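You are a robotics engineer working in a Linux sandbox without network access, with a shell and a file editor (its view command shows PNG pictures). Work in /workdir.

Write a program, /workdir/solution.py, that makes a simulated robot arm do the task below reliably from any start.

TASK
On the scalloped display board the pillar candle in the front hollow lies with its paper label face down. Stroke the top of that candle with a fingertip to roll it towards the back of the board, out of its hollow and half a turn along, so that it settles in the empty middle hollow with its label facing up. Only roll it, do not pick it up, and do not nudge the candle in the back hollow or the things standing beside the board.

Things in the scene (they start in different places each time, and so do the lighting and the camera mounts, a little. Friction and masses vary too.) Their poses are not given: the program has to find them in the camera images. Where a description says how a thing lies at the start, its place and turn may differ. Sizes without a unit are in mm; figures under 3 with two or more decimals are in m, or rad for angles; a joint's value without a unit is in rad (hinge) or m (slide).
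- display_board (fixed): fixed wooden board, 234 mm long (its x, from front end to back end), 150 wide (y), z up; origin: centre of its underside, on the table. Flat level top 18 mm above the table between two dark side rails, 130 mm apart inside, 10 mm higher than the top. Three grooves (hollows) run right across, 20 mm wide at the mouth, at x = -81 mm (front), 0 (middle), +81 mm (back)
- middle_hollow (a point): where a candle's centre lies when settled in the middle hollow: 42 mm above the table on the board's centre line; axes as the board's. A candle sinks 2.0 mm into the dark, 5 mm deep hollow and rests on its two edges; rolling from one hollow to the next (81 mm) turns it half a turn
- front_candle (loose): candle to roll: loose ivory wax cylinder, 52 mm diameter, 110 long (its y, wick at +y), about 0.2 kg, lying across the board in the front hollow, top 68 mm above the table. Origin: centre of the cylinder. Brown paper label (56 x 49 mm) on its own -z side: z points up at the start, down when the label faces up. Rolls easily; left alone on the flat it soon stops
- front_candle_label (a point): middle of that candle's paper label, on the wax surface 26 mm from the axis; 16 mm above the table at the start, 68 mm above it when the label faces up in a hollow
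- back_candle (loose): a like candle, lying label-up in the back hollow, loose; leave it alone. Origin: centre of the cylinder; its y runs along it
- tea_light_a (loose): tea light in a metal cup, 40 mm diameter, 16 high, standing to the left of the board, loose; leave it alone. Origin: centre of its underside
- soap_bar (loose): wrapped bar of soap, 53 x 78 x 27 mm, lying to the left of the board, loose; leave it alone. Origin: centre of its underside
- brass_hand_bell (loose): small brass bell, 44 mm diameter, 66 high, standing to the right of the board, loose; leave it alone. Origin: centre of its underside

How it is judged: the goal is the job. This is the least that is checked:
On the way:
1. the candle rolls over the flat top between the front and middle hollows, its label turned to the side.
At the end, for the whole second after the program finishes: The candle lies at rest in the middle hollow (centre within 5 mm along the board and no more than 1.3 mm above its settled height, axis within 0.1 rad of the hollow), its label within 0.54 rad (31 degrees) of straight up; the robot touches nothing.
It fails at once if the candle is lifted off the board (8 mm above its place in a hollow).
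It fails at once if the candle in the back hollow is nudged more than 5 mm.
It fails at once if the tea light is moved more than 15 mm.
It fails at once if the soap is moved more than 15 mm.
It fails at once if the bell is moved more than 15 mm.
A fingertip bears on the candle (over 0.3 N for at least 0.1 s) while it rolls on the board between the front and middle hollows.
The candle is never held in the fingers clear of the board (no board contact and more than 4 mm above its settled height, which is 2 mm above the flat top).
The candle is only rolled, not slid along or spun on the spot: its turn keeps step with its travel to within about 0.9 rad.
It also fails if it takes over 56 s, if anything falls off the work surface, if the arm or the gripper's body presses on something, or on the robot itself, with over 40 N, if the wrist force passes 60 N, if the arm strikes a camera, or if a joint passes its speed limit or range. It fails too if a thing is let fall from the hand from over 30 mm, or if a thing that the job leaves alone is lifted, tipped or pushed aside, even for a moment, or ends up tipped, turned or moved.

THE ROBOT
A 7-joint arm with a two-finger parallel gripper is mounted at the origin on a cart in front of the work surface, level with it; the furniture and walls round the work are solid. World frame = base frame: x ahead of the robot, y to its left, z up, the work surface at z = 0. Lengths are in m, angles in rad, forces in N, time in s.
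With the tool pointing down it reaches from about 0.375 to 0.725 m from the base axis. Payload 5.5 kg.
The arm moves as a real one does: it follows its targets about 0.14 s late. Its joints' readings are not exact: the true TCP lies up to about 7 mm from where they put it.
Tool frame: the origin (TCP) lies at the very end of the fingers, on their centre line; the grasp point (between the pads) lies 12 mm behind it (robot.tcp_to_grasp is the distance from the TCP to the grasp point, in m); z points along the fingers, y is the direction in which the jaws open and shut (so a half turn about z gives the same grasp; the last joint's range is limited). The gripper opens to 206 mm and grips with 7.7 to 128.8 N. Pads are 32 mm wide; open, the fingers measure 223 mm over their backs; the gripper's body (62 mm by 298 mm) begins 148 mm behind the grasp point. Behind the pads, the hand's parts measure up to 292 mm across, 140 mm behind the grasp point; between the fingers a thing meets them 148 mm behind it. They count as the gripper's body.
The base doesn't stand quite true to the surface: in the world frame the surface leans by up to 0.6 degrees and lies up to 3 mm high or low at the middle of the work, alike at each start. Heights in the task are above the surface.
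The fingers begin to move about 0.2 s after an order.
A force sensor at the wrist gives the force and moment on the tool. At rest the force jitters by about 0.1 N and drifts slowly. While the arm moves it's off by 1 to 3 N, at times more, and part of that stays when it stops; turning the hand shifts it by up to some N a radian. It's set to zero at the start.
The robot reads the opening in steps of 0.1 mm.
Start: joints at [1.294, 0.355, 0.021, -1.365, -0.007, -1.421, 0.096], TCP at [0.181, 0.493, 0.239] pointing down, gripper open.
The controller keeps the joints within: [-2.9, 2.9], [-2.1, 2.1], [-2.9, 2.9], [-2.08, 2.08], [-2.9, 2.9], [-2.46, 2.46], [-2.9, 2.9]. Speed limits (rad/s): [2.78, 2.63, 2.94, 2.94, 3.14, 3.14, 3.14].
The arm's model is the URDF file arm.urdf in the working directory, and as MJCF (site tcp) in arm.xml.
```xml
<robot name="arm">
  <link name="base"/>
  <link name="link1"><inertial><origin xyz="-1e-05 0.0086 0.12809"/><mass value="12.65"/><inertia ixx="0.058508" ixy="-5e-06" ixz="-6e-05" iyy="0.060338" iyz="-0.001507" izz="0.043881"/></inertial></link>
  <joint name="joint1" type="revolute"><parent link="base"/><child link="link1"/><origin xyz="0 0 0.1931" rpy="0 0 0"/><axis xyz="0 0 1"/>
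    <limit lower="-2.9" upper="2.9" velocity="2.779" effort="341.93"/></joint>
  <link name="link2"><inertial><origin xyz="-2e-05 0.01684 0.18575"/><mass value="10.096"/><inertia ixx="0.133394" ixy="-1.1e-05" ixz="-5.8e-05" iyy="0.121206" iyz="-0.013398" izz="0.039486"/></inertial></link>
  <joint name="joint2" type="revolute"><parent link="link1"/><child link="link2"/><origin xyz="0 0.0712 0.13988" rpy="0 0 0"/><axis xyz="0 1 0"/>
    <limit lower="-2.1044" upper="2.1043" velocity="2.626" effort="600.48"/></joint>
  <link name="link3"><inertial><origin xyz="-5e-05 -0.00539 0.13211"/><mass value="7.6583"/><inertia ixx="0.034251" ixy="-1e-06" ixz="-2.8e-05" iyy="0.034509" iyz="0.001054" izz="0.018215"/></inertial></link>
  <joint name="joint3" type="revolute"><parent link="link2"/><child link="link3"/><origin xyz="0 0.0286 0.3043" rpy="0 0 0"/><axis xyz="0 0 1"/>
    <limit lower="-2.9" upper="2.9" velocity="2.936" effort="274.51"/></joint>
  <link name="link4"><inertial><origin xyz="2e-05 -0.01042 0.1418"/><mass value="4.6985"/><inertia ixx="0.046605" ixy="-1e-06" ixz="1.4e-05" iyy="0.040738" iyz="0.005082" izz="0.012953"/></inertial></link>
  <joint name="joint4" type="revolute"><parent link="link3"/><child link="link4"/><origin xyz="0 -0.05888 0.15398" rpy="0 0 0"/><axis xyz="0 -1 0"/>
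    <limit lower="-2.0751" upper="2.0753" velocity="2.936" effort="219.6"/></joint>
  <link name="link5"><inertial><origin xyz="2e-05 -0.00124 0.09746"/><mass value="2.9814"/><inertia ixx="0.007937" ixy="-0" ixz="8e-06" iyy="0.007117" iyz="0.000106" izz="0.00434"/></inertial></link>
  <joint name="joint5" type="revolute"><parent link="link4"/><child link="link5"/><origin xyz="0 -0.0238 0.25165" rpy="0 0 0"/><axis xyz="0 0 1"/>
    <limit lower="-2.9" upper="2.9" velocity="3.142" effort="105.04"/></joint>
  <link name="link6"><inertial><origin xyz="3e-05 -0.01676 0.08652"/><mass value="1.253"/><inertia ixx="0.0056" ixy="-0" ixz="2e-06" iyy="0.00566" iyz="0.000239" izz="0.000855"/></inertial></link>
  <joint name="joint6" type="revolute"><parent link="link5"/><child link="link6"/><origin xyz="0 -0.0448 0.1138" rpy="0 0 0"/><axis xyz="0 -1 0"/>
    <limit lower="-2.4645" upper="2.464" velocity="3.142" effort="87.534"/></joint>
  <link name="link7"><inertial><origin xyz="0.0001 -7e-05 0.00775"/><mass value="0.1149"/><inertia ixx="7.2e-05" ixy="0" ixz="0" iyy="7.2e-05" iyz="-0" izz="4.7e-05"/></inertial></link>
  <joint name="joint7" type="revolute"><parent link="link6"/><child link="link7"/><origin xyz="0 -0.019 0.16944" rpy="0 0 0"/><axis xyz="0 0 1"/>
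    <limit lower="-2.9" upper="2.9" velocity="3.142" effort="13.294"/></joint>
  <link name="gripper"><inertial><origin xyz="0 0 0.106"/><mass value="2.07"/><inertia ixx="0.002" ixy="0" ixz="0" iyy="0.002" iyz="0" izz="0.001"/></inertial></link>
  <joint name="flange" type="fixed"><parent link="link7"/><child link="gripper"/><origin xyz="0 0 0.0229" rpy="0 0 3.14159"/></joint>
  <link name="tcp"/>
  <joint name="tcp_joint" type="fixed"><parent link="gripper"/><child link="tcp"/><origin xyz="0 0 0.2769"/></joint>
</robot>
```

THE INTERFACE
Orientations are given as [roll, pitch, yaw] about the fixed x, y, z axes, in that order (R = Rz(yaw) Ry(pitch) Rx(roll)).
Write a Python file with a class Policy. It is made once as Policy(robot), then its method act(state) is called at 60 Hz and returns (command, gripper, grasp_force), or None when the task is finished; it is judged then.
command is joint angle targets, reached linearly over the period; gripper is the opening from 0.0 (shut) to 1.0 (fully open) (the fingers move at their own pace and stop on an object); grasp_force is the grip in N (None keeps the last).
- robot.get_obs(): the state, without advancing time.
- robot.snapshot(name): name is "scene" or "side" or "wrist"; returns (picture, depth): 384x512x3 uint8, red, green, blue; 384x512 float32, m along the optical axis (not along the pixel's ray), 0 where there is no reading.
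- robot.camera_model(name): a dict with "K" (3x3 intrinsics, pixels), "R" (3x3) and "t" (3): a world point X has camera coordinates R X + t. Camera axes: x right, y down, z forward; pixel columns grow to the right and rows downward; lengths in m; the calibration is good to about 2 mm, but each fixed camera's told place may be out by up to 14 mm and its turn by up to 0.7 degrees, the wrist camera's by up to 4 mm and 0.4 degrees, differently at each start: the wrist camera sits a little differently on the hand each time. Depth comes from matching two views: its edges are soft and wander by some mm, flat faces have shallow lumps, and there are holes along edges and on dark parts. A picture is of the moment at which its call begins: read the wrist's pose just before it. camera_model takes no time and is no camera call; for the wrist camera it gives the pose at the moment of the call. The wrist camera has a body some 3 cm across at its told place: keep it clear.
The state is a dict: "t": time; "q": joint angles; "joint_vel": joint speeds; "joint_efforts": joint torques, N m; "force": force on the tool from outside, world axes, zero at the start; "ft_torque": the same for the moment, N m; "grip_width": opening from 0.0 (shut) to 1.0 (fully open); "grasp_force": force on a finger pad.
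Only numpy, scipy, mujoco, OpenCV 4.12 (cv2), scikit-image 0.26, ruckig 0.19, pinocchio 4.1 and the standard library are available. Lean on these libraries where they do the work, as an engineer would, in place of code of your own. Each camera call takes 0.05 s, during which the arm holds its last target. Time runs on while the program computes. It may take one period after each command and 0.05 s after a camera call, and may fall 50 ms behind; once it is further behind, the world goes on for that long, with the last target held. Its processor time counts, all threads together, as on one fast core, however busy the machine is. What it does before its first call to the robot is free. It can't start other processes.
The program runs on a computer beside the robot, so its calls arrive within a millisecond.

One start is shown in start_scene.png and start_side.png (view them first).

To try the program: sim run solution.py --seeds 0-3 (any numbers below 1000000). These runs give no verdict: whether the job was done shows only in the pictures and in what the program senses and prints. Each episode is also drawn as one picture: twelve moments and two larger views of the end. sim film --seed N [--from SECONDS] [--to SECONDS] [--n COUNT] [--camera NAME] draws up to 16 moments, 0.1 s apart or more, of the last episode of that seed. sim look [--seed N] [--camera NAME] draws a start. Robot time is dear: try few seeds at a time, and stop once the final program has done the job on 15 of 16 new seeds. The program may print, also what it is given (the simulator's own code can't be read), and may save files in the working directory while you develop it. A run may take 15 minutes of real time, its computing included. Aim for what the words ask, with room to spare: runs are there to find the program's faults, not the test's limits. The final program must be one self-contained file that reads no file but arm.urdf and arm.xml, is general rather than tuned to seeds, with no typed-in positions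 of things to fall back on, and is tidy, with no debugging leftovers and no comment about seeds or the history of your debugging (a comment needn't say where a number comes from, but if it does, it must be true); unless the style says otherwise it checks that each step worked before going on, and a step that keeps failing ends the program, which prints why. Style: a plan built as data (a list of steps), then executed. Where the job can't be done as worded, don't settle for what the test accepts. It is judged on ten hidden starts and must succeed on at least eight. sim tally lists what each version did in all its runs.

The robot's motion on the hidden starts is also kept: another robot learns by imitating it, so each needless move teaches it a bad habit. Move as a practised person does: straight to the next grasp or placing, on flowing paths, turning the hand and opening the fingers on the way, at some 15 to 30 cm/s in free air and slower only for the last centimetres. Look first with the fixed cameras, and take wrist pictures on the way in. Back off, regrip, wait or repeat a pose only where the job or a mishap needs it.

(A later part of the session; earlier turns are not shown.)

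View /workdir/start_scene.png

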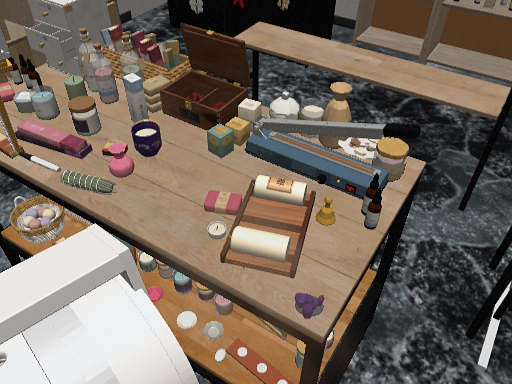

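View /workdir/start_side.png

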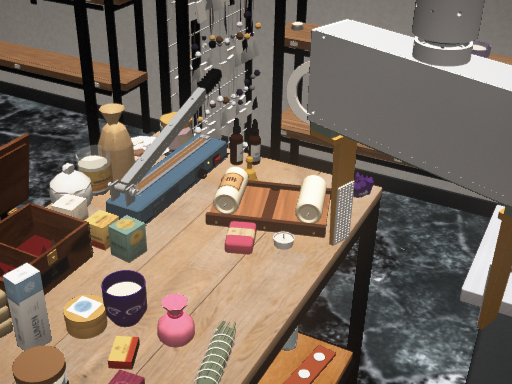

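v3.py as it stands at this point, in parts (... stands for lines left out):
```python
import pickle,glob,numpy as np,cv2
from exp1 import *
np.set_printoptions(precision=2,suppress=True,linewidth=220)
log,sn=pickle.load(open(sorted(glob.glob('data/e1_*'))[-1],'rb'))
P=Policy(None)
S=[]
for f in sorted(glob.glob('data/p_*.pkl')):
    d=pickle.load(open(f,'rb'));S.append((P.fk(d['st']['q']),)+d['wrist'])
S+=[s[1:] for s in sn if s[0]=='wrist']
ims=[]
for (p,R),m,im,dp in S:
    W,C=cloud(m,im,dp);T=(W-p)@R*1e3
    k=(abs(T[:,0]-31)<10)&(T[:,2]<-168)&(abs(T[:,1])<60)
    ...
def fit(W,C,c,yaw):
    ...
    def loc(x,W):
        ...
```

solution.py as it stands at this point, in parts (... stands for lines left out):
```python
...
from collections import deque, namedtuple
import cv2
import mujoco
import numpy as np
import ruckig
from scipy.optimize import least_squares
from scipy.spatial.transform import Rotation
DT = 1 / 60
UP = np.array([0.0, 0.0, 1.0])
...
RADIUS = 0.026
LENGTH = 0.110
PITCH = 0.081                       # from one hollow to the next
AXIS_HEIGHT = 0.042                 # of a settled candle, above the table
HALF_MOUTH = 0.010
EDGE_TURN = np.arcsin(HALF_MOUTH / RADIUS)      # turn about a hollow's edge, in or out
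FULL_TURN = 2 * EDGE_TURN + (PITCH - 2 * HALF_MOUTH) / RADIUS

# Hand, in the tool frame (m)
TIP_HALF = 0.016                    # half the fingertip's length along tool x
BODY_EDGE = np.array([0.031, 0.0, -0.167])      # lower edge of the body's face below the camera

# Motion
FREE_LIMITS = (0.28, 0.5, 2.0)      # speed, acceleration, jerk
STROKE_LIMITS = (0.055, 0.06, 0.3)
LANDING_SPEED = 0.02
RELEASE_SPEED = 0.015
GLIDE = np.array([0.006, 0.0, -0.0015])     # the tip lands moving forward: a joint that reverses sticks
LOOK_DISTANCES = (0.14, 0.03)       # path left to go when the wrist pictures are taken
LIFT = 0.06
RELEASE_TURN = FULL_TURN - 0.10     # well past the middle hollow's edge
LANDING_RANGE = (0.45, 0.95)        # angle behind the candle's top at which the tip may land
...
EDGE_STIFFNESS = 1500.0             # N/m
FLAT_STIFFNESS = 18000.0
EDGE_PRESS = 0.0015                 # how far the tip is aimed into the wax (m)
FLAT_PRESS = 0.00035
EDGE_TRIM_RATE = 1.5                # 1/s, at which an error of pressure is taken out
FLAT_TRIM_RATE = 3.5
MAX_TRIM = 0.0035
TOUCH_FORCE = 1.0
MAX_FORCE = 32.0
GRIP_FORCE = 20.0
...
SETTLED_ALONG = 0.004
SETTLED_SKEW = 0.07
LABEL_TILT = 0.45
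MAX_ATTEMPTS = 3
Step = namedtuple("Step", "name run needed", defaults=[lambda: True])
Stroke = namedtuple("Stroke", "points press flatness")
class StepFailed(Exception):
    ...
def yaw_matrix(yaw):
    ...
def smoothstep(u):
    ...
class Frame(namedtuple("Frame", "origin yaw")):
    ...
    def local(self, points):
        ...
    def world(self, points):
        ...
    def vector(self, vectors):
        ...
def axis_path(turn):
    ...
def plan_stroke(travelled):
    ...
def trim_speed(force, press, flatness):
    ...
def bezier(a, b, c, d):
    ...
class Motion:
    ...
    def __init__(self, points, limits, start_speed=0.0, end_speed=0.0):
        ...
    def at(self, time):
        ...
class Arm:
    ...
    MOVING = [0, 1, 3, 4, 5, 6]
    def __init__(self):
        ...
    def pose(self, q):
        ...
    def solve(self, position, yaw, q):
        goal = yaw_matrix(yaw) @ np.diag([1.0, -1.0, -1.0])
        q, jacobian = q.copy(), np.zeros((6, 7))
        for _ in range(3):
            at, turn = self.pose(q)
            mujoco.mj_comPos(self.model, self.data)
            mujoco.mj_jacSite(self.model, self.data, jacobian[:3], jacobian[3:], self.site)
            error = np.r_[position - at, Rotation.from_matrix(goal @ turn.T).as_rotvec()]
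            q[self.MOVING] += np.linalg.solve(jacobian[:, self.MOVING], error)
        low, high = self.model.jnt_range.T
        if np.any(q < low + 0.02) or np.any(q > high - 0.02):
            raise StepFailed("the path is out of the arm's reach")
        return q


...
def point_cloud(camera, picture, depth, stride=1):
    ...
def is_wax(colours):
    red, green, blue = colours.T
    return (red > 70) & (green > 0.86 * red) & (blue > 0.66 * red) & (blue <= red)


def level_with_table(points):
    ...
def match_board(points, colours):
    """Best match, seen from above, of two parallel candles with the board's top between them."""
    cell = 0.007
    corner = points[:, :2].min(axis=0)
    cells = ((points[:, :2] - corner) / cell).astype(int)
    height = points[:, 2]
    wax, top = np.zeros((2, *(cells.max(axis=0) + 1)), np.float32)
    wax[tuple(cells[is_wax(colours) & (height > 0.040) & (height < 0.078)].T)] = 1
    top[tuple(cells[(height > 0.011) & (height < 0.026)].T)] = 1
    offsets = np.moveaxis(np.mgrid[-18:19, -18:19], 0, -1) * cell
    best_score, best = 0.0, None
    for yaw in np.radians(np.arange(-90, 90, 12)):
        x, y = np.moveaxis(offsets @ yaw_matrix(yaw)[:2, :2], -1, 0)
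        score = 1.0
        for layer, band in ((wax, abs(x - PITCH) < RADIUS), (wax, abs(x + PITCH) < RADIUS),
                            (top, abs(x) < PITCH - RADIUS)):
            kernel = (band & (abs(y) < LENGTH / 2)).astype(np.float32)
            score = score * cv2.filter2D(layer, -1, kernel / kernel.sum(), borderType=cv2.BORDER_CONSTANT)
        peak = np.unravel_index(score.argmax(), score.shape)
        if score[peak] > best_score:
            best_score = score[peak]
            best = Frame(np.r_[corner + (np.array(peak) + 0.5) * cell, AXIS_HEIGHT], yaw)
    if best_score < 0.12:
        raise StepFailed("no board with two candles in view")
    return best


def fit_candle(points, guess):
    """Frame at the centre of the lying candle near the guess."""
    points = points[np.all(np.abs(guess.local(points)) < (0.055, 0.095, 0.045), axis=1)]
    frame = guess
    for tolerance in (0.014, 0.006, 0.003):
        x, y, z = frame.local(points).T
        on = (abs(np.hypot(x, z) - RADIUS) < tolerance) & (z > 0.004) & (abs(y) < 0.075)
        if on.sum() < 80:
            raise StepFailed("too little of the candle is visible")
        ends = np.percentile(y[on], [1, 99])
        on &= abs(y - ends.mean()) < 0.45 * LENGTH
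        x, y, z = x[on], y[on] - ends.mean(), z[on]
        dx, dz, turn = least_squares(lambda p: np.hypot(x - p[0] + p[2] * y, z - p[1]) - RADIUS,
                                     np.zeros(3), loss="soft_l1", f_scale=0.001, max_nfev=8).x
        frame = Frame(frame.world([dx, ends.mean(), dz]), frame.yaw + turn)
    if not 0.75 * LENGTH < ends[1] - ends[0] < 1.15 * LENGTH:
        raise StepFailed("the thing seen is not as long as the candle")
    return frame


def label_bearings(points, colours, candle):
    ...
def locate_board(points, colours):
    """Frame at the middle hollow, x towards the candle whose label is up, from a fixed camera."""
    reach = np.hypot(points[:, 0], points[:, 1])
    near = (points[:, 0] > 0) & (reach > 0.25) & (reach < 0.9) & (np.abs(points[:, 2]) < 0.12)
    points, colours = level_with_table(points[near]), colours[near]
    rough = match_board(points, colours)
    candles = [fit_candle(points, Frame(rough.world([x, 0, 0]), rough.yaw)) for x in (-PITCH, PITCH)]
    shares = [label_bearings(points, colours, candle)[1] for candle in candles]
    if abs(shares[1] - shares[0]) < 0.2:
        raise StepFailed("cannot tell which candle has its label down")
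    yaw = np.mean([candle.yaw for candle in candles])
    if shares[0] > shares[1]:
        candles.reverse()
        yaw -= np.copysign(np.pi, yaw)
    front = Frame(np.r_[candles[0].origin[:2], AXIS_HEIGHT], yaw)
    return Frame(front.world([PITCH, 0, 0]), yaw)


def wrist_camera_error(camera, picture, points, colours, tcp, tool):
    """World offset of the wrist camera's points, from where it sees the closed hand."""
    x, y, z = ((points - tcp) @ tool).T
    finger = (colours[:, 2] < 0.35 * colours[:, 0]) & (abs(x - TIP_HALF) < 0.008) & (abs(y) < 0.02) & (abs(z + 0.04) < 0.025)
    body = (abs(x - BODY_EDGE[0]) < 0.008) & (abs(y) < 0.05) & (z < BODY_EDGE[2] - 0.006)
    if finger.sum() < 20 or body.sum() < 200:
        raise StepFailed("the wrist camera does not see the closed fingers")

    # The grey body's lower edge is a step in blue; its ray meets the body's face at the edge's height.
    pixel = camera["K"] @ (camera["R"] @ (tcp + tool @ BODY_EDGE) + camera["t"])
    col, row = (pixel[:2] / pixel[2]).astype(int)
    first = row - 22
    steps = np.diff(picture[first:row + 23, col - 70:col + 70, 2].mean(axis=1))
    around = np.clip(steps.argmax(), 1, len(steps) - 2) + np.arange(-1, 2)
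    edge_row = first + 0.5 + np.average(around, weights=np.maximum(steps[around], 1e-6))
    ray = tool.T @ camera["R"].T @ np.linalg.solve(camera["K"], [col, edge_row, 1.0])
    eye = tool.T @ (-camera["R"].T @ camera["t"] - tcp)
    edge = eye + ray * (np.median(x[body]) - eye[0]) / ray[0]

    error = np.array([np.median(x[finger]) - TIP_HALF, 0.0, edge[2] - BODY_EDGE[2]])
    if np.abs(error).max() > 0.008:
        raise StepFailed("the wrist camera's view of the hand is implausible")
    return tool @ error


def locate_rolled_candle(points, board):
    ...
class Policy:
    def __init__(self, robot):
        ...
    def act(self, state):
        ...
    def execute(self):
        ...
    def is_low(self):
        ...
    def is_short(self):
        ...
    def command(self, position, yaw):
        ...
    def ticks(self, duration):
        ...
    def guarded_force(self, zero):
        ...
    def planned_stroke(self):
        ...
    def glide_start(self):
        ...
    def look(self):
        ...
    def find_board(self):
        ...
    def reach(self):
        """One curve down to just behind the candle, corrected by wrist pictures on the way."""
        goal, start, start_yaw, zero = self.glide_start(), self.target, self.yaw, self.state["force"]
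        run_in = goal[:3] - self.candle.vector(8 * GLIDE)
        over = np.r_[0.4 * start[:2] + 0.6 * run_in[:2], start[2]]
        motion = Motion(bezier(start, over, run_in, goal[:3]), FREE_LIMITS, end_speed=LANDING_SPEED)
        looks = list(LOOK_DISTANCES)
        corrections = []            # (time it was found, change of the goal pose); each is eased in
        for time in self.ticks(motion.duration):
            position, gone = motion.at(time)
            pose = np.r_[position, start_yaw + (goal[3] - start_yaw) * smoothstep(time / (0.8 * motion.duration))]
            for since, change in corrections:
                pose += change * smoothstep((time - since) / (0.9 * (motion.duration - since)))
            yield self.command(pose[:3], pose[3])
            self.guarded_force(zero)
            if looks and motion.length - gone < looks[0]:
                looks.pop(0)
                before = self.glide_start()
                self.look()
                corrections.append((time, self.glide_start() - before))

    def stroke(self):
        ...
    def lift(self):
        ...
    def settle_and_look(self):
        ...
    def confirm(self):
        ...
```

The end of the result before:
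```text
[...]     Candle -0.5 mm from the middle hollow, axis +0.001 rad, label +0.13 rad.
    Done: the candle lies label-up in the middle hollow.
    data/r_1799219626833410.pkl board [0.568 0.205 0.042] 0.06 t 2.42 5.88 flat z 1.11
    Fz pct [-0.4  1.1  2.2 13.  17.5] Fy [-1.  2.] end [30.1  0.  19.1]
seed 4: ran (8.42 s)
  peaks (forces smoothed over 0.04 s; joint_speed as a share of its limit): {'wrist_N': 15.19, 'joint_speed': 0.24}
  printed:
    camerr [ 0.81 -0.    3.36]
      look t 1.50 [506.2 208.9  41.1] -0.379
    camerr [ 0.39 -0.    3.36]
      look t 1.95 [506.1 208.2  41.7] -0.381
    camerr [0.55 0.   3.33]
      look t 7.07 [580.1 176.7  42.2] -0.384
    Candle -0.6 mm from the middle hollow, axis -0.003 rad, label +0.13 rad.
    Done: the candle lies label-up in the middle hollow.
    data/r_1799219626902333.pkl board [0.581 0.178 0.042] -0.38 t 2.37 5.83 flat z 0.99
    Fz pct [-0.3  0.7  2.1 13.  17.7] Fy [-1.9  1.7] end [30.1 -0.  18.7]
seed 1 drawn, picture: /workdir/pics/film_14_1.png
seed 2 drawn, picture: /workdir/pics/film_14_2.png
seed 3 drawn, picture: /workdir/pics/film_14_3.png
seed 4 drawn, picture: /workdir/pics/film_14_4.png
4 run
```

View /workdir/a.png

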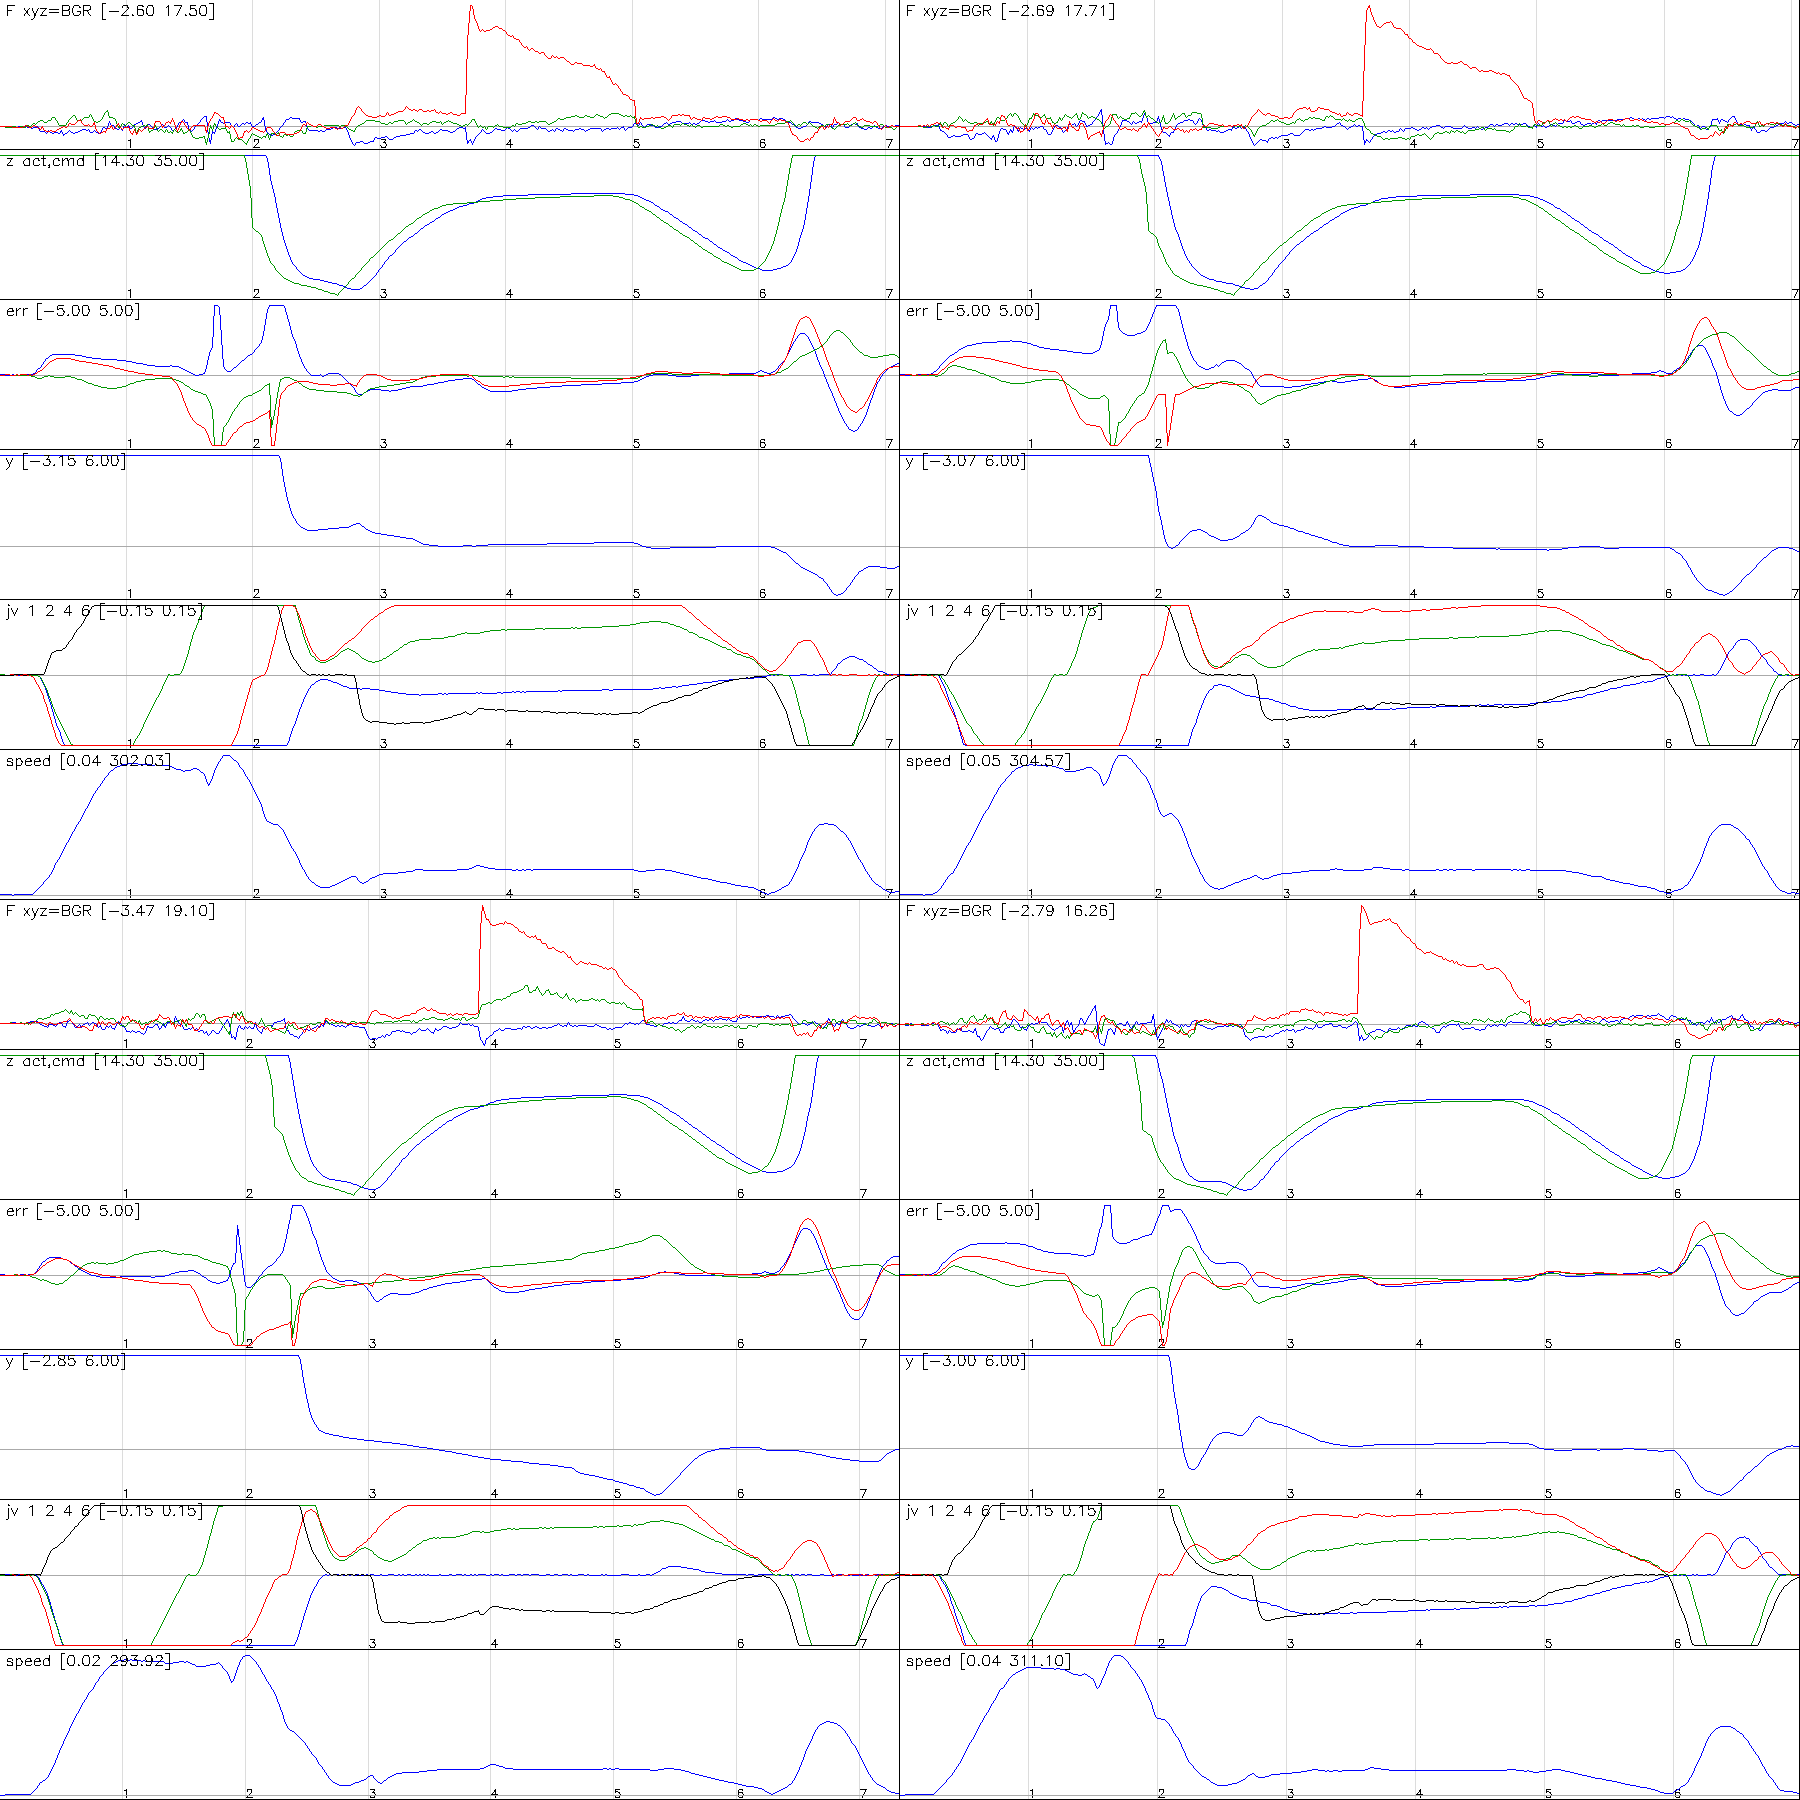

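```bash
cd /workdir; sed -i 's/0.0, -0.167\])      #/0.0, -0.1677])     #/; s/(blue <= red)/(blue < 1.08 * red)/' solution.py; grep -n "BODY_EDGE =" solution.py
cat > off2.py <<'E'
import pickle,glob,solution
src=open('solution.py').read().replace("    if best_score < 0.12","    print('score %.2f'%best_score,end=' ')\n    if best_score < 0.12").replace("    if abs(shares[1]","    print(np.round(shares,2),end=' ')\n    if abs(shares[1]").replace("    if not 0.75 * LENGTH","    print('len %.0f n %d'%(1e3*(ends[1]-ends[0]),on.sum()),end=' ')\n    if not 0.75 * LENGTH")
exec(src)
for f in sorted(glob.glob('data/p_*.pkl')):
    d=pickle.load(open(f,'rb'))
    for n in('scene','side'): print(n,end=' ');locate_board(*point_cloud(*d[n]));print()
for f in sorted(glob.glob('data/r_*'))[-4:]:
    log,sn=pickle.load(open(f,'rb'));b=Frame(*log[-1][6]);A=b.local(np.array([l[4] for l in log]))*1e3
    print('back clearance',(np.hypot(A[:,0]+16-81,A[:,2])-26).min(),'q4 min',min(l[1]['q'][3] for l in log))
E
python3 off2.py
cat solution.py tail.py > dev3.py; cat >> dev3.py <<'E'
_P2=Policy
class Policy(_P2):
    cut=False
    def guarded_force(s,z):
        if s.ph=='stroke' and not s.cut and s.board.local(s.target)[0]>(-75 if s.board.yaw>0 else -15)*1e-3:
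            s.cut=True;raise StepFailed('forced')
        return super().guarded_force(z)
E
sim run dev3.py --seeds 1-2; python3 pl.py 2
```

View /workdir/a.png

View /workdir/pics/film_14_1.png

```text
30:BODY_EDGE = np.array([0.031, 0.0, -0.1677])     # lower edge of the body's face below the camera
scene score 0.46 len 104 n 843 len 101 n 664 [0.   0.65] 
side score 0.48 len 103 n 634 len 99 n 657 [0.   0.66] 
scene score 0.54 len 104 n 832 len 99 n 648 [0.02 0.64] 
side score 0.44 len 103 n 875 len 99 n 578 [0.   0.64] 
scene score 0.49 len 103 n 964 len 102 n 817 [0.   0.74] 
side score 0.28 len 87 n 491 len 98 n 485 [0.  0.6] 
scene score 0.37 len 103 n 1032 len 99 n 692 [0.02 0.63] 
side score 0.52 len 104 n 565 len 94 n 548 [0.   0.82] 
scene score 0.49 len 104 n 959 len 105 n 734 [0.03 0.68] 
side score 0.49 len 106 n 776 len 101 n 648 [0.   0.63] 
scene score 0.54 len 103 n 820 len 105 n 665 [0.01 0.69] 
side score 0.39 len 103 n 773 len 105 n 569 [0.   0.62] 
back clearance 11.627681276148955 q4 min -1.831486944524044
back clearance 11.407869191061067 q4 min -1.746476437004468
back clearance 11.454296333759387 q4 min -1.907914129852622
back clearance 11.157635084672357 q4 min -1.8414552858835156
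seed 1: ran (11.42 s)
  peaks (forces smoothed over 0.04 s; joint_speed as a share of its limit): {'wrist_N': 11.85, 'joint_speed': 0.22}
  printed:
    camerr [-1.8   0.    0.34]
      look t 1.78 [480.3 143.4  41.7] 0.401
    camerr [-1.76  0.    0.34]
      look t 2.23 [480.5 142.8  42.1] 0.396
    Attempt 1: could not stroke the candle: forced.
    camerr [-1.62 -0.    0.35]
      look t 4.98 [500.1 151.1  44.6] 0.399
    camerr [-1.84 -0.    0.35]
      look t 5.05 [500.4 151.   44.6] 0.401
    camerr [-1.83  0.    0.35]
      look t 5.72 [500.5 151.   44.4] 0.4
    camerr [-1.79 -0.    0.35]
      look t 10.07 [555.9 173.4  43.3] 0.395
    Candle +0.4 mm from the middle hollow, axis -0.002 rad, label +0.14 rad.
    Done: the candle lies label-up in the middle hollow.
    data/r_1799219676616524.pkl board [0.555 0.174 0.042] 0.4 t 2.63 8.85 flat z 0.21
    Fz pct [-0.6  0.1  1.1  9.2 10. ] Fy [-1.4  3.7] end [21.7 -0.  24.9]
seed 2: ran (11.12 s)
  peaks (forces smoothed over 0.04 s; joint_speed as a share of its limit): {'wrist_N': 10.81, 'joint_speed': 0.26}
  printed:
    camerr [-2.81 -0.    1.72]
      look t 1.43 [465.8 194.   42.9] -0.372
    camerr [-2.76 -0.    1.75]
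      look t 1.88 [465.  193.7  42.8] -0.378
    Attempt 1: could not stroke the candle: forced.
    camerr [-2.88 -0.    1.7 ]
      look t 5.73 [513.7 173.9  44.9] -0.376
    camerr [-2.76 -0.    1.7 ]
      look t 5.80 [513.5 173.9  44.9] -0.373
    camerr [-2.82 -0.    1.74]
      look t 6.53 [513.6 173.9  45. ] -0.378
    camerr [-2.97 -0.    1.74]
      look t 9.77 [539.6 162.7  43.1] -0.377
    Candle -0.3 mm from the middle hollow, axis +0.002 rad, label -0.04 rad.
    Done: the candle lies label-up in the middle hollow.
    data/r_1799219676526916.pkl board [0.54  0.164 0.043] -0.38 t 2.28 8.57 flat z -1.05
    Fz pct [-0.6  0.   1.4  9.6 11.6] Fy [-1.5  2.4] end [-6.  -0.3 26.5]
seed 1 drawn, picture: /workdir/pics/film_16_1.png
seed 2 drawn, picture: /workdir/pics/film_16_2.png
2 run
```

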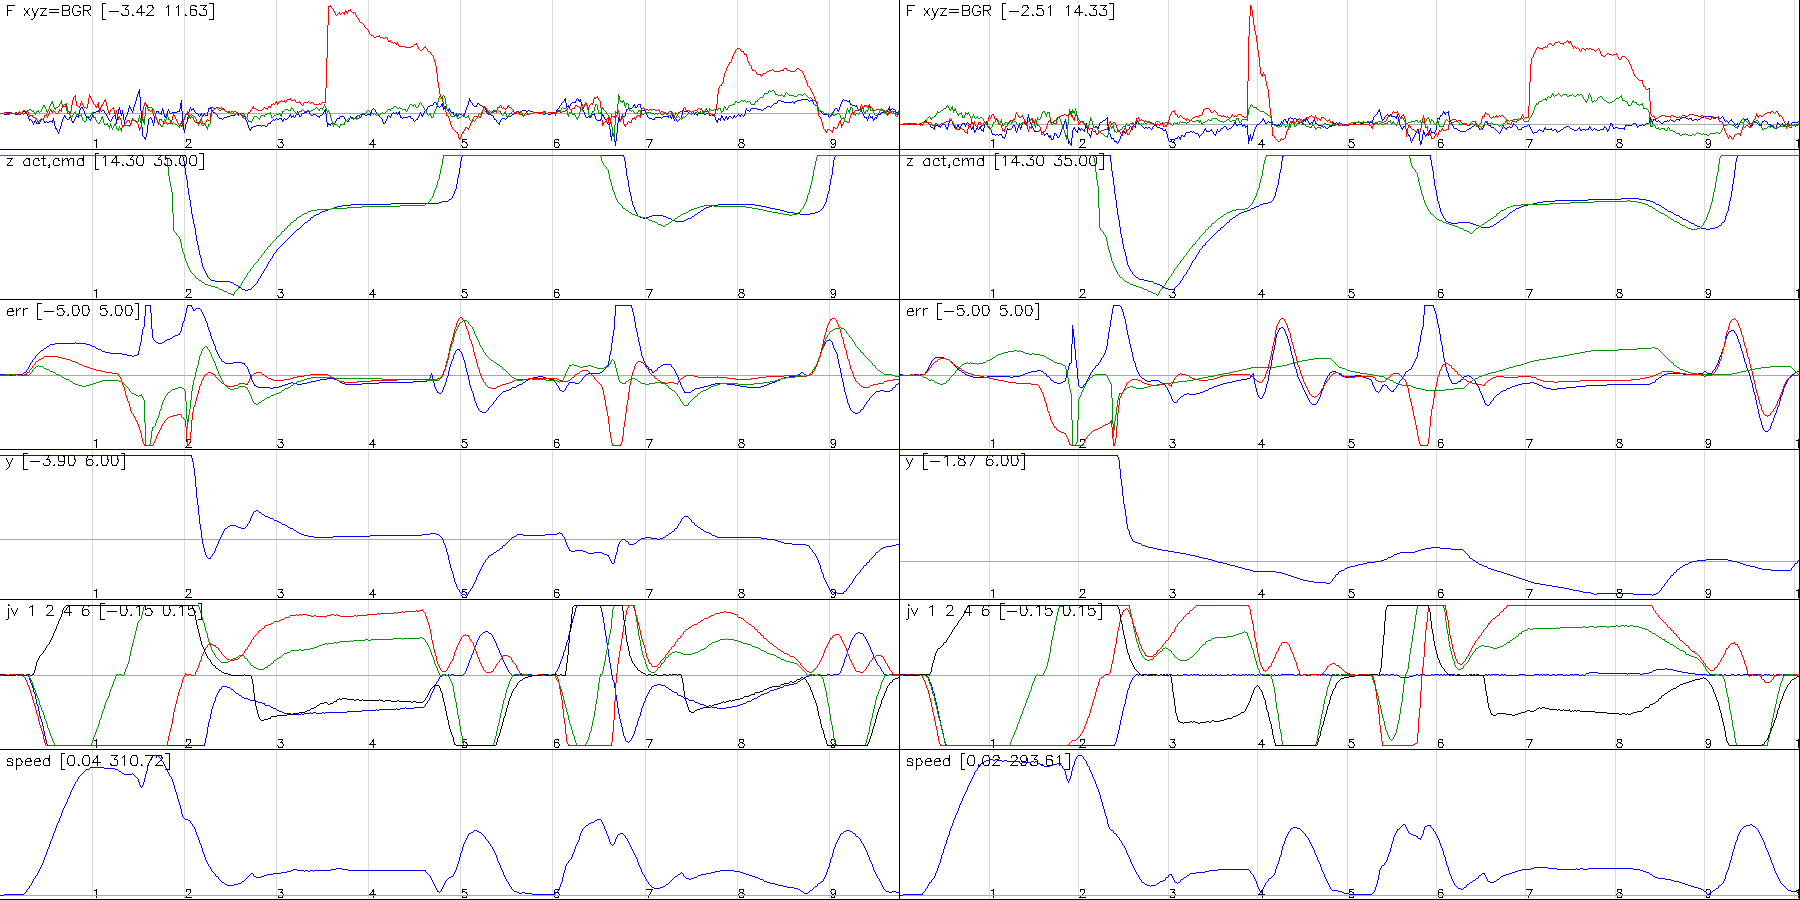

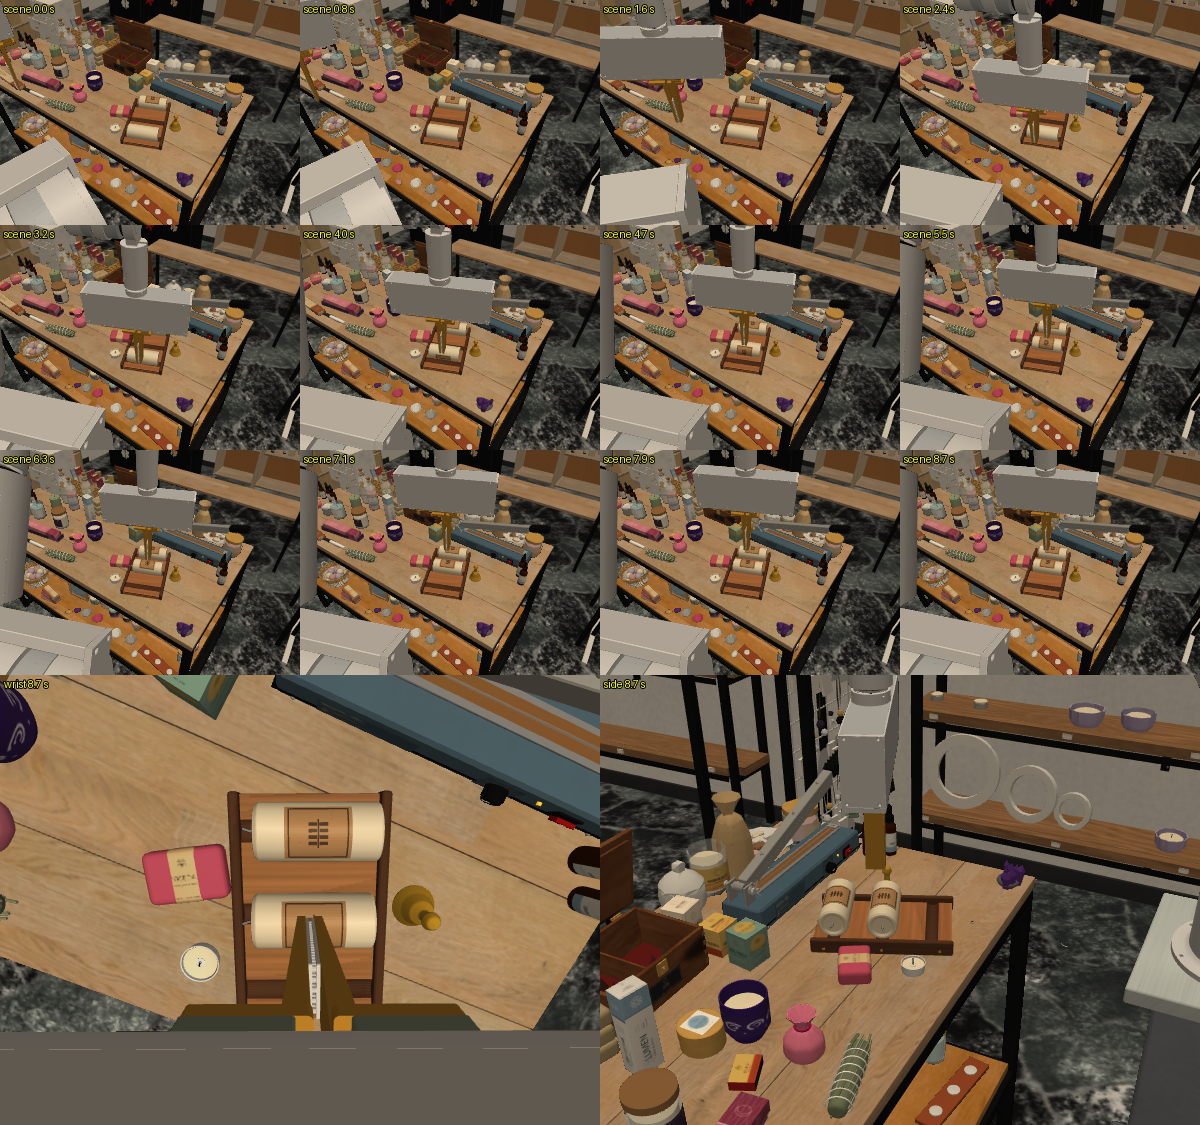

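```bash
cd /workdir; cat > off3.py <<'E'
from solution import *
arm=Arm();q0=np.array([1.294,0.355,0.021,-1.365,-0.007,-1.421,0.096]);p0,R=arm.pose(q0);y0=np.arctan2(R[1,0],R[0,0])
for x in(.49,.52,.61):
  for y in(-.05,.05,.27):
    o=[]
    for yaw in(-.55,0,.55):
        b=Frame(np.array([x,y,.042]),yaw);c=Frame(b.world([-PITCH,0,0]),yaw);S=c.world(plan_stroke(0).points);g=c.world(plan_stroke(0).points[0]-GLIDE)
        ri=g-c.vector(8*GLIDE);m=Motion(bezier(p0,np.r_[.4*p0[:2]+.6*ri[:2],p0[2]],ri,g),FREE_LIMITS,end_speed=.02);q=q0;Q=[]
        try:
            for t in np.arange(0,m.duration,DT): q=arm.solve(m.at(t)[0],y0+(yaw-y0)*smoothstep(t/.8/m.duration),q);Q.append(q)
            for p in S:q=arm.solve(p,yaw,q);Q.append(q)
            o.append('%.2f..%.2f'%(np.min(Q,0)[3],np.max(Q,0)[3]))
        except StepFailed:o.append('LIMIT')
    print(x,y,o)
E
python3 off3.py
```

```text
0.49 -0.05 ['LIMIT', 'LIMIT', 'LIMIT']
0.49 0.05 ['-2.04..-1.36', 'LIMIT', 'LIMIT']
0.49 0.27 ['-1.72..-1.36', '-1.90..-1.36', '-1.97..-1.36']
0.52 -0.05 ['-2.03..-1.36', 'LIMIT', 'LIMIT']
0.52 0.05 ['-1.97..-1.36', 'LIMIT', '-2.05..-1.36']
0.52 0.27 ['-1.66..-1.36', '-1.84..-1.36', '-1.90..-1.35']
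0.61 -0.05 ['-1.83..-1.27', '-1.92..-1.25', '-1.91..-1.28']
0.61 0.05 ['-1.76..-1.28', '-1.87..-1.25', '-1.87..-1.27']
0.61 0.27 ['-1.44..-1.07', '-1.63..-1.02', '-1.70..-1.01']
```

```bash
cd /workdir; cat > off3.py <<'E'
from solution import *
arm=Arm();q0=np.array([1.294,0.355,0.021,-1.365,-0.007,-1.421,0.096]);p0,R=arm.pose(q0);y0=np.arctan2(R[1,0],R[0,0])
arm.model.jnt_range[3]=[-3,3]
for z in(.057,.12,.2):
    q=q0
    for p in np.linspace(p0,[.38,0,z],50):q=arm.solve(p,0,q)
    print(z,q[3])
for mode in(0,1):
 for x in(.50,.52,.55):
  for y in(-.05,.05,.17):
    o=[]
    for yaw in(-.5,0,.5):
        b=Frame(np.array([x,y,.042]),yaw);c=Frame(b.world([-PITCH,0,0]),yaw);g=c.world(plan_stroke(0).points[0]-GLIDE)
        ri=g-c.vector((8,6)[mode]*GLIDE);ov=.4*p0[:2]+.6*ri[:2]
        if mode: ov*=np.hypot(*p0[:2])/np.hypot(*ov)
        m=Motion(bezier(p0,np.r_[ov,p0[2]],ri,g),FREE_LIMITS,end_speed=.02);q=q0;Q=[]
        for t in np.arange(0,m.duration,DT): q=arm.solve(m.at(t)[0],y0+(yaw-y0)*smoothstep(t/.8/m.duration),q);Q.append(q[3])
        o.append('%.2f (end %.2f r %.3f L %.2f)'%(min(Q),Q[-1],np.hypot(*g[:2]),m.length))
    print(mode,x,y,o)
E
python3 off3.py
```

```text
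0.057 -2.088252418659621
0.12 -1.9930866340322098
0.2 -1.8423559799368523
0 0.5 -0.05 ['-2.09 (end -2.06 r 0.392 L 0.57)', '-2.14 (end -2.09 r 0.380 L 0.62)', '-2.10 (end -2.02 r 0.407 L 0.68)']
0 0.5 0.05 ['-2.03 (end -2.02 r 0.407 L 0.49)', '-2.12 (end -2.09 r 0.380 L 0.53)', '-2.10 (end -2.06 r 0.392 L 0.60)']
0 0.5 0.17 ['-1.90 (end -1.89 r 0.454 L 0.39)', '-2.02 (end -2.00 r 0.414 L 0.44)', '-2.05 (end -2.01 r 0.408 L 0.50)']
0 0.52 -0.05 ['-2.04 (end -2.00 r 0.412 L 0.58)', '-2.10 (end -2.03 r 0.400 L 0.63)', '-2.07 (end -1.96 r 0.426 L 0.69)']
0 0.52 0.05 ['-1.99 (end -1.96 r 0.426 L 0.49)', '-2.07 (end -2.03 r 0.400 L 0.54)', '-2.06 (end -2.00 r 0.412 L 0.60)']
0 0.52 0.17 ['-1.85 (end -1.84 r 0.471 L 0.41)', '-1.98 (end -1.95 r 0.432 L 0.45)', '-2.00 (end -1.96 r 0.427 L 0.50)']
0 0.55 -0.05 ['-1.98 (end -1.92 r 0.442 L 0.59)', '-2.04 (end -1.95 r 0.430 L 0.64)', '-2.01 (end -1.88 r 0.455 L 0.70)']
0 0.55 0.05 ['-1.91 (end -1.88 r 0.455 L 0.51)', '-2.01 (end -1.95 r 0.430 L 0.55)', '-1.99 (end -1.92 r 0.442 L 0.62)']
0 0.55 0.17 ['-1.78 (end -1.76 r 0.498 L 0.42)', '-1.91 (end -1.87 r 0.460 L 0.46)', '-1.93 (end -1.88 r 0.456 L 0.52)']
1 0.5 -0.05 ['-2.06 (end -2.06 r 0.392 L 0.58)', '-2.10 (end -2.09 r 0.380 L 0.64)', '-2.02 (end -2.02 r 0.407 L 0.70)']
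1 0.5 0.05 ['-2.02 (end -2.02 r 0.407 L 0.49)', '-2.10 (end -2.09 r 0.380 L 0.54)', '-2.06 (end -2.06 r 0.392 L 0.61)']
1 0.5 0.17 ['-1.89 (end -1.89 r 0.454 L 0.40)', '-2.01 (end -2.00 r 0.414 L 0.44)', '-2.02 (end -2.01 r 0.408 L 0.50)']
1 0.52 -0.05 ['-2.01 (end -2.00 r 0.412 L 0.59)', '-2.05 (end -2.03 r 0.400 L 0.64)', '-1.97 (end -1.96 r 0.426 L 0.70)']
1 0.52 0.05 ['-1.97 (end -1.96 r 0.426 L 0.50)', '-2.04 (end -2.03 r 0.400 L 0.55)', '-2.01 (end -2.00 r 0.412 L 0.61)']
1 0.52 0.17 ['-1.84 (end -1.84 r 0.471 L 0.41)', '-1.96 (end -1.95 r 0.432 L 0.45)', '-1.97 (end -1.96 r 0.427 L 0.51)']
1 0.55 -0.05 ['-1.93 (end -1.92 r 0.442 L 0.60)', '-1.97 (end -1.95 r 0.430 L 0.65)', '-1.90 (end -1.88 r 0.455 L 0.71)']
1 0.55 0.05 ['-1.89 (end -1.88 r 0.455 L 0.52)', '-1.97 (end -1.95 r 0.430 L 0.56)', '-1.93 (end -1.92 r 0.442 L 0.62)']
1 0.55 0.17 ['-1.76 (end -1.76 r 0.498 L 0.43)', '-1.88 (end -1.87 r 0.460 L 0.46)', '-1.89 (end -1.88 r 0.456 L 0.52)']
```

```bash
cd /workdir; python3 - <<'E'
s=open('solution.py').read()
s=s.replace("""        run_in = goal[:3] - self.candle.vector(8 * GLIDE)
        over = np.r_[0.4 * start[:2] + 0.6 * run_in[:2], start[2]]
""","""        run_in = goal[:3] - self.candle.vector(6 * GLIDE)
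        heading = 0.4 * start[:2] + 0.6 * run_in[:2]
        # Swinging round the base at the present radius keeps the elbow off its limit.
        over = np.r_[heading * np.hypot(*start[:2]) / np.hypot(*heading), start[2]]
""").replace("low + 0.02","low + 0.01").replace("high - 0.02","high - 0.01")
open('solution.py','w').write(s)
E
sim run solution.py --seeds 100-107
```

```text
seed 100: ran (8.43 s, 0.07 s of it while the program computed)
  peaks (forces smoothed over 0.04 s; joint_speed as a share of its limit): {'wrist_N': 10.24, 'joint_speed': 0.18}
  printed:
    Candle -0.0 mm from the middle hollow, axis -0.005 rad, label +0.12 rad.
    Done: the candle lies label-up in the middle hollow.
seed 101: ran (8.53 s, 0.07 s of it while the program computed)
  peaks (forces smoothed over 0.04 s; joint_speed as a share of its limit): {'wrist_N': 11.86, 'joint_speed': 0.19}
  printed:
    Candle -0.6 mm from the middle hollow, axis -0.004 rad, label +0.12 rad.
    Done: the candle lies label-up in the middle hollow.
seed 102: ran (8.33 s, 0.07 s of it while the program computed)
  peaks (forces smoothed over 0.04 s; joint_speed as a share of its limit): {'wrist_N': 10.67, 'joint_speed': 0.23}
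  printed:
    Candle -0.8 mm from the middle hollow, axis -0.006 rad, label +0.13 rad.
    Done: the candle lies label-up in the middle hollow.
seed 103: ran (3.58 s, 0.07 s of it while the program computed)
  peaks (forces smoothed over 0.04 s; joint_speed as a share of its limit): {'wrist_N': 4.07, 'joint_speed': 0.19}
  printed:
    Attempt 1: could not reach behind the candle: the wrist camera does not see the closed fingers.
    Attempt 2: could not find the candle again: the wrist camera does not see the closed fingers.
    Attempt 3: could not find the candle again: the wrist camera does not see the closed fingers.
    Giving up after 3 attempts.
seed 104: ran (8.41 s, 0.06 s of it while the program computed)
  peaks (forces smoothed over 0.04 s; joint_speed as a share of its limit): {'wrist_N': 12.23, 'joint_speed': 0.26}
  printed:
    Candle -0.7 mm from the middle hollow, axis -0.004 rad, label +0.15 rad.
    Done: the candle lies label-up in the middle hollow.
seed 105: ran (8.38 s)
  peaks (forces smoothed over 0.04 s; joint_speed as a share of its limit): {'wrist_N': 8.74, 'joint_speed': 0.19}
  printed:
    Candle -0.4 mm from the middle hollow, axis -0.008 rad, label +0.06 rad.
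    Done: the candle lies label-up in the middle hollow.
seed 106: ran (3.33 s)
  peaks (forces smoothed over 0.04 s; joint_speed as a share of its limit): {'wrist_N': 3.72, 'joint_speed': 0.19}
  printed:
    Attempt 1: could not reach behind the candle: the wrist camera does not see the closed fingers.
    Attempt 2: could not find the candle again: the wrist camera does not see the closed fingers.
    Attempt 3: could not find the candle again: the wrist camera does not see the closed fingers.
    Giving up after 3 attempts.
seed 107: ran (8.78 s, 0.05 s of it while the program computed)
  peaks (forces smoothed over 0.04 s; joint_speed as a share of its limit): {'wrist_N': 10.38, 'joint_speed': 0.21}
  printed:
    Candle +0.0 mm from the middle hollow, axis -0.009 rad, label +0.12 rad.
    Done: the candle lies label-up in the middle hollow.
seed 100 drawn, picture: /workdir/pics/film_24_100.png
seed 101 drawn, picture: /workdir/pics/film_24_101.png
seed 102 drawn, picture: /workdir/pics/film_24_102.png
seed 103 drawn, picture: /workdir/pics/film_24_103.png
seed 104 drawn, picture: /workdir/pics/film_24_104.png
seed 105 drawn, picture: /workdir/pics/film_24_105.png
seed 106 drawn, picture: /workdir/pics/film_24_106.png
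seed 107 drawn, picture: /workdir/pics/film_24_107.png
8 run
```

```bash
cd /workdir; cat solution.py tail.py > dev.py; sim run dev.py --seeds 103,106 | tail -20; cat > v6.py <<'E'
import pickle,glob
from solution import *
arm=Arm();ims=[]
for f in sorted(glob.glob('data/r_*'))[-3:]:
    log,sn=pickle.load(open(f,'rb'));n,o,m,im,dp=sn[2];p,R=arm.pose(o['q']);P,C=point_cloud(m,im,dp,2);x,y,z=((P-p)@R).T
    g=(abs(x-TIP_HALF)<.008)&(abs(y)<.02)&(abs(z+.04)<.025);body=(abs(x-.031)<.008)&(abs(y)<.05)&(z<BODY_EDGE[2]-.006)
    print(g.sum(),np.median(C[g],0),(g&(C[:,2]<.35*C[:,0])).sum(),body.sum(),np.median(C[body],0),dp[dp>0].min())
    ims.append(np.vstack([im[...,::-1],cv2.applyColorMap(np.clip(dp*600,0,255).astype(np.uint8),cv2.COLORMAP_TURBO)]))
cv2.imwrite('a.png',np.hstack(ims))
E
python3 v6.py
```

View /workdir/a.png

```text
seed 103: ran (3.53 s)
  peaks (forces smoothed over 0.04 s; joint_speed as a share of its limit): {'wrist_N': 4.05, 'joint_speed': 0.19}
  printed:
    Attempt 1: could not reach behind the candle: the wrist camera does not see the closed fingers.
    Attempt 2: could not find the candle again: the wrist camera does not see the closed fingers.
    Attempt 3: could not find the candle again: the wrist camera does not see the closed fingers.
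    Giving up after 3 attempts.
seed 106: ran (3.33 s)
  peaks (forces smoothed over 0.04 s; joint_speed as a share of its limit): {'wrist_N': 3.72, 'joint_speed': 0.19}
  printed:
    Attempt 1: could not reach behind the candle: the wrist camera does not see the closed fingers.
    Attempt 2: could not find the candle again: the wrist camera does not see the closed fingers.
    Attempt 3: could not find the candle again: the wrist camera does not see the closed fingers.
    Giving up after 3 attempts.
seed 103 drawn, picture: /workdir/pics/film_26_103.png
seed 106 drawn, picture: /workdir/pics/film_26_106.png
2 run
178 [97. 70. 27.] 109 5606 [99. 96. 90.] 0.07154357
171 [88. 70. 46.] 0 6107 [89. 88. 87.] 0.06967129
176 [90. 71. 38.] 0 5542 [92. 94. 96.] 0.07103184
```

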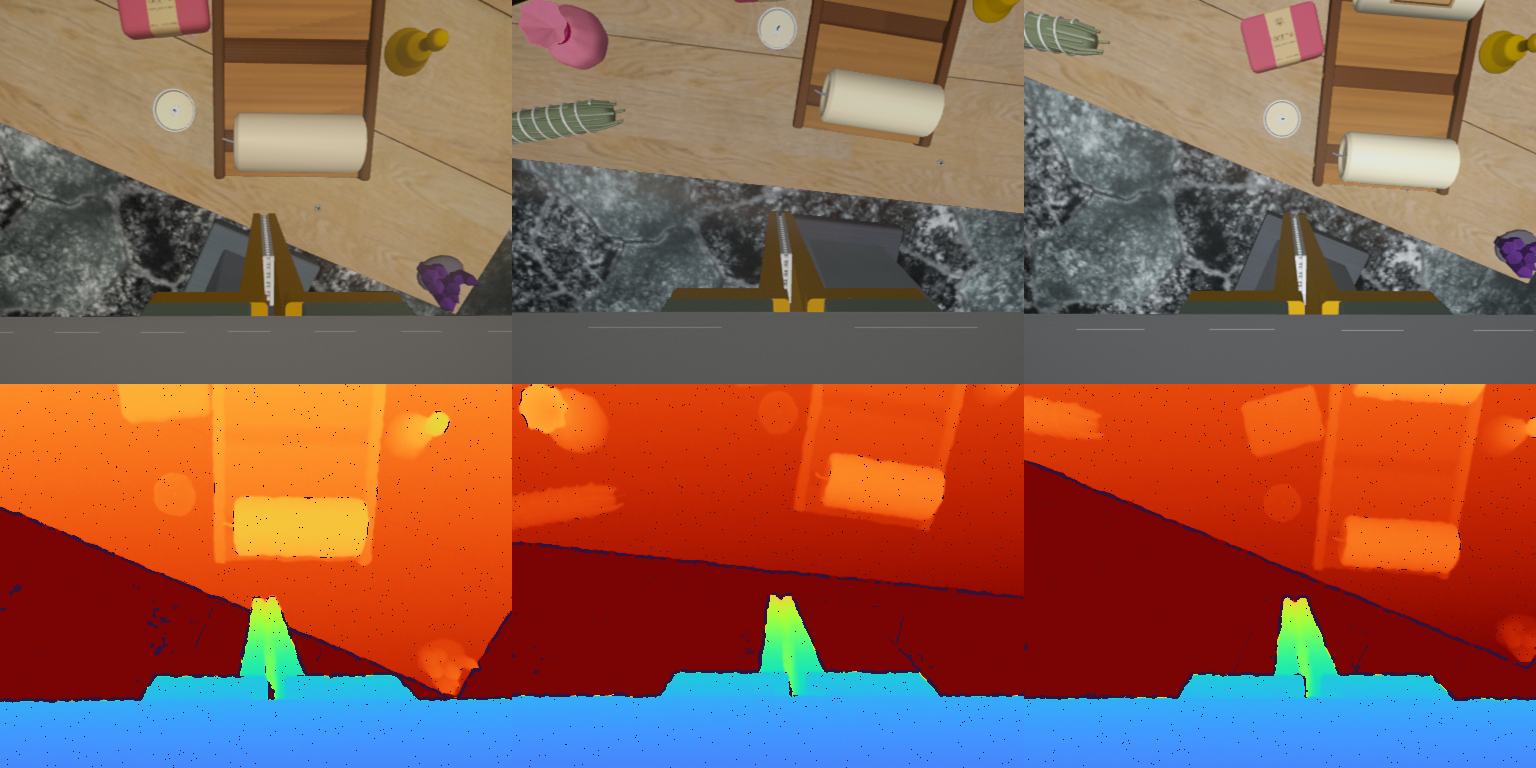

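```bash
cd /workdir; cp solution.py old.py; python3 - <<'E'
s=open('solution.py').read()
s=s.replace("""    finger = (colours[:, 2] < 0.35 * colours[:, 0]) & (abs(x - TIP_HALF) < 0.008) & (abs(y) < 0.02) & (abs(z + 0.04) < 0.025)
""","""    finger = (abs(x - TIP_HALF) < 0.008) & (abs(y) < 0.02) & (abs(z + 0.04) < 0.025)
""")
s=s.replace("""
    # The grey body's lower edge is a step in blue; its ray meets the body's face at the edge's height.
""","""
    # Red minus blue, which glare leaves unchanged, tells the ochre fingers from grey pads and body.
    warmth = colours[:, 0] - colours[:, 2]
    finger &= warmth >= np.percentile(warmth[finger], 40)

    # It falls at the body's lower edge, whose ray meets the body's face at the edge's height.
""")
s=s.replace("""    steps = np.diff(picture[first:row + 23, col - 70:col + 70, 2].mean(axis=1))
""","""    red, _, blue = picture[first:row + 23, col - 45:col + 45].mean(axis=1).T
    steps = -np.diff(red - blue)
""")
open('solution.py','w').write(s)
E
cat > v7.py <<'E'
import pickle,glob,old
from solution import *
arm=Arm()
for f in sorted(glob.glob('data/r_*')):
    log,sn=pickle.load(open(f,'rb'))
    for n,o,m,im,dp in (sn[1],sn[-1]):
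        p,R=arm.pose(o['q']);P,C=point_cloud(m,im,dp,2)
        try:a=np.round(R.T@old.wrist_camera_error(m,im,P,C,p,R)*1e3,2)[::2]
        except Exception:a=None
        print(a,np.round(R.T@wrist_camera_error(m,im,P,C,p,R)*1e3,2)[::2],end=' | ')
    print()
E
python3 v7.py
```

```text
[-2.79  1.72] [-2.79  1.66] | [-2.86  1.7 ] [-2.86  1.63] | 
[-1.87  0.33] [-1.87  0.27] | [-1.79  0.33] [-1.79  0.26] | 
[-2.79  1.72] [-2.79  1.66] | [-2.94  1.69] [-2.94  1.63] | 
[-0.16 -0.65] [-0.15 -0.69] | [-0.05 -0.66] [-0.05 -0.69] | 
[0.81 4.05] [0.77 4.03] | [0.55 4.03] [0.54 4.  ] | 
[-1.8   0.34] [-1.8   0.27] | [-1.91  0.36] [-1.91  0.28] | 
[-2.81  1.72] [-2.81  1.66] | [-2.8   1.72] [-2.8   1.65] | 
[-2.81  1.72] [-2.81  1.66] | [-2.97  1.74] [-2.95  1.68] | 
[-1.8   0.34] [-1.8   0.27] | [-1.79  0.35] [-1.76  0.28] | 
None [-0.14  0.2 ] | None [-0.22  0.26] | 
None [-1.82  1.23] | None [-1.97  1.21] |
```

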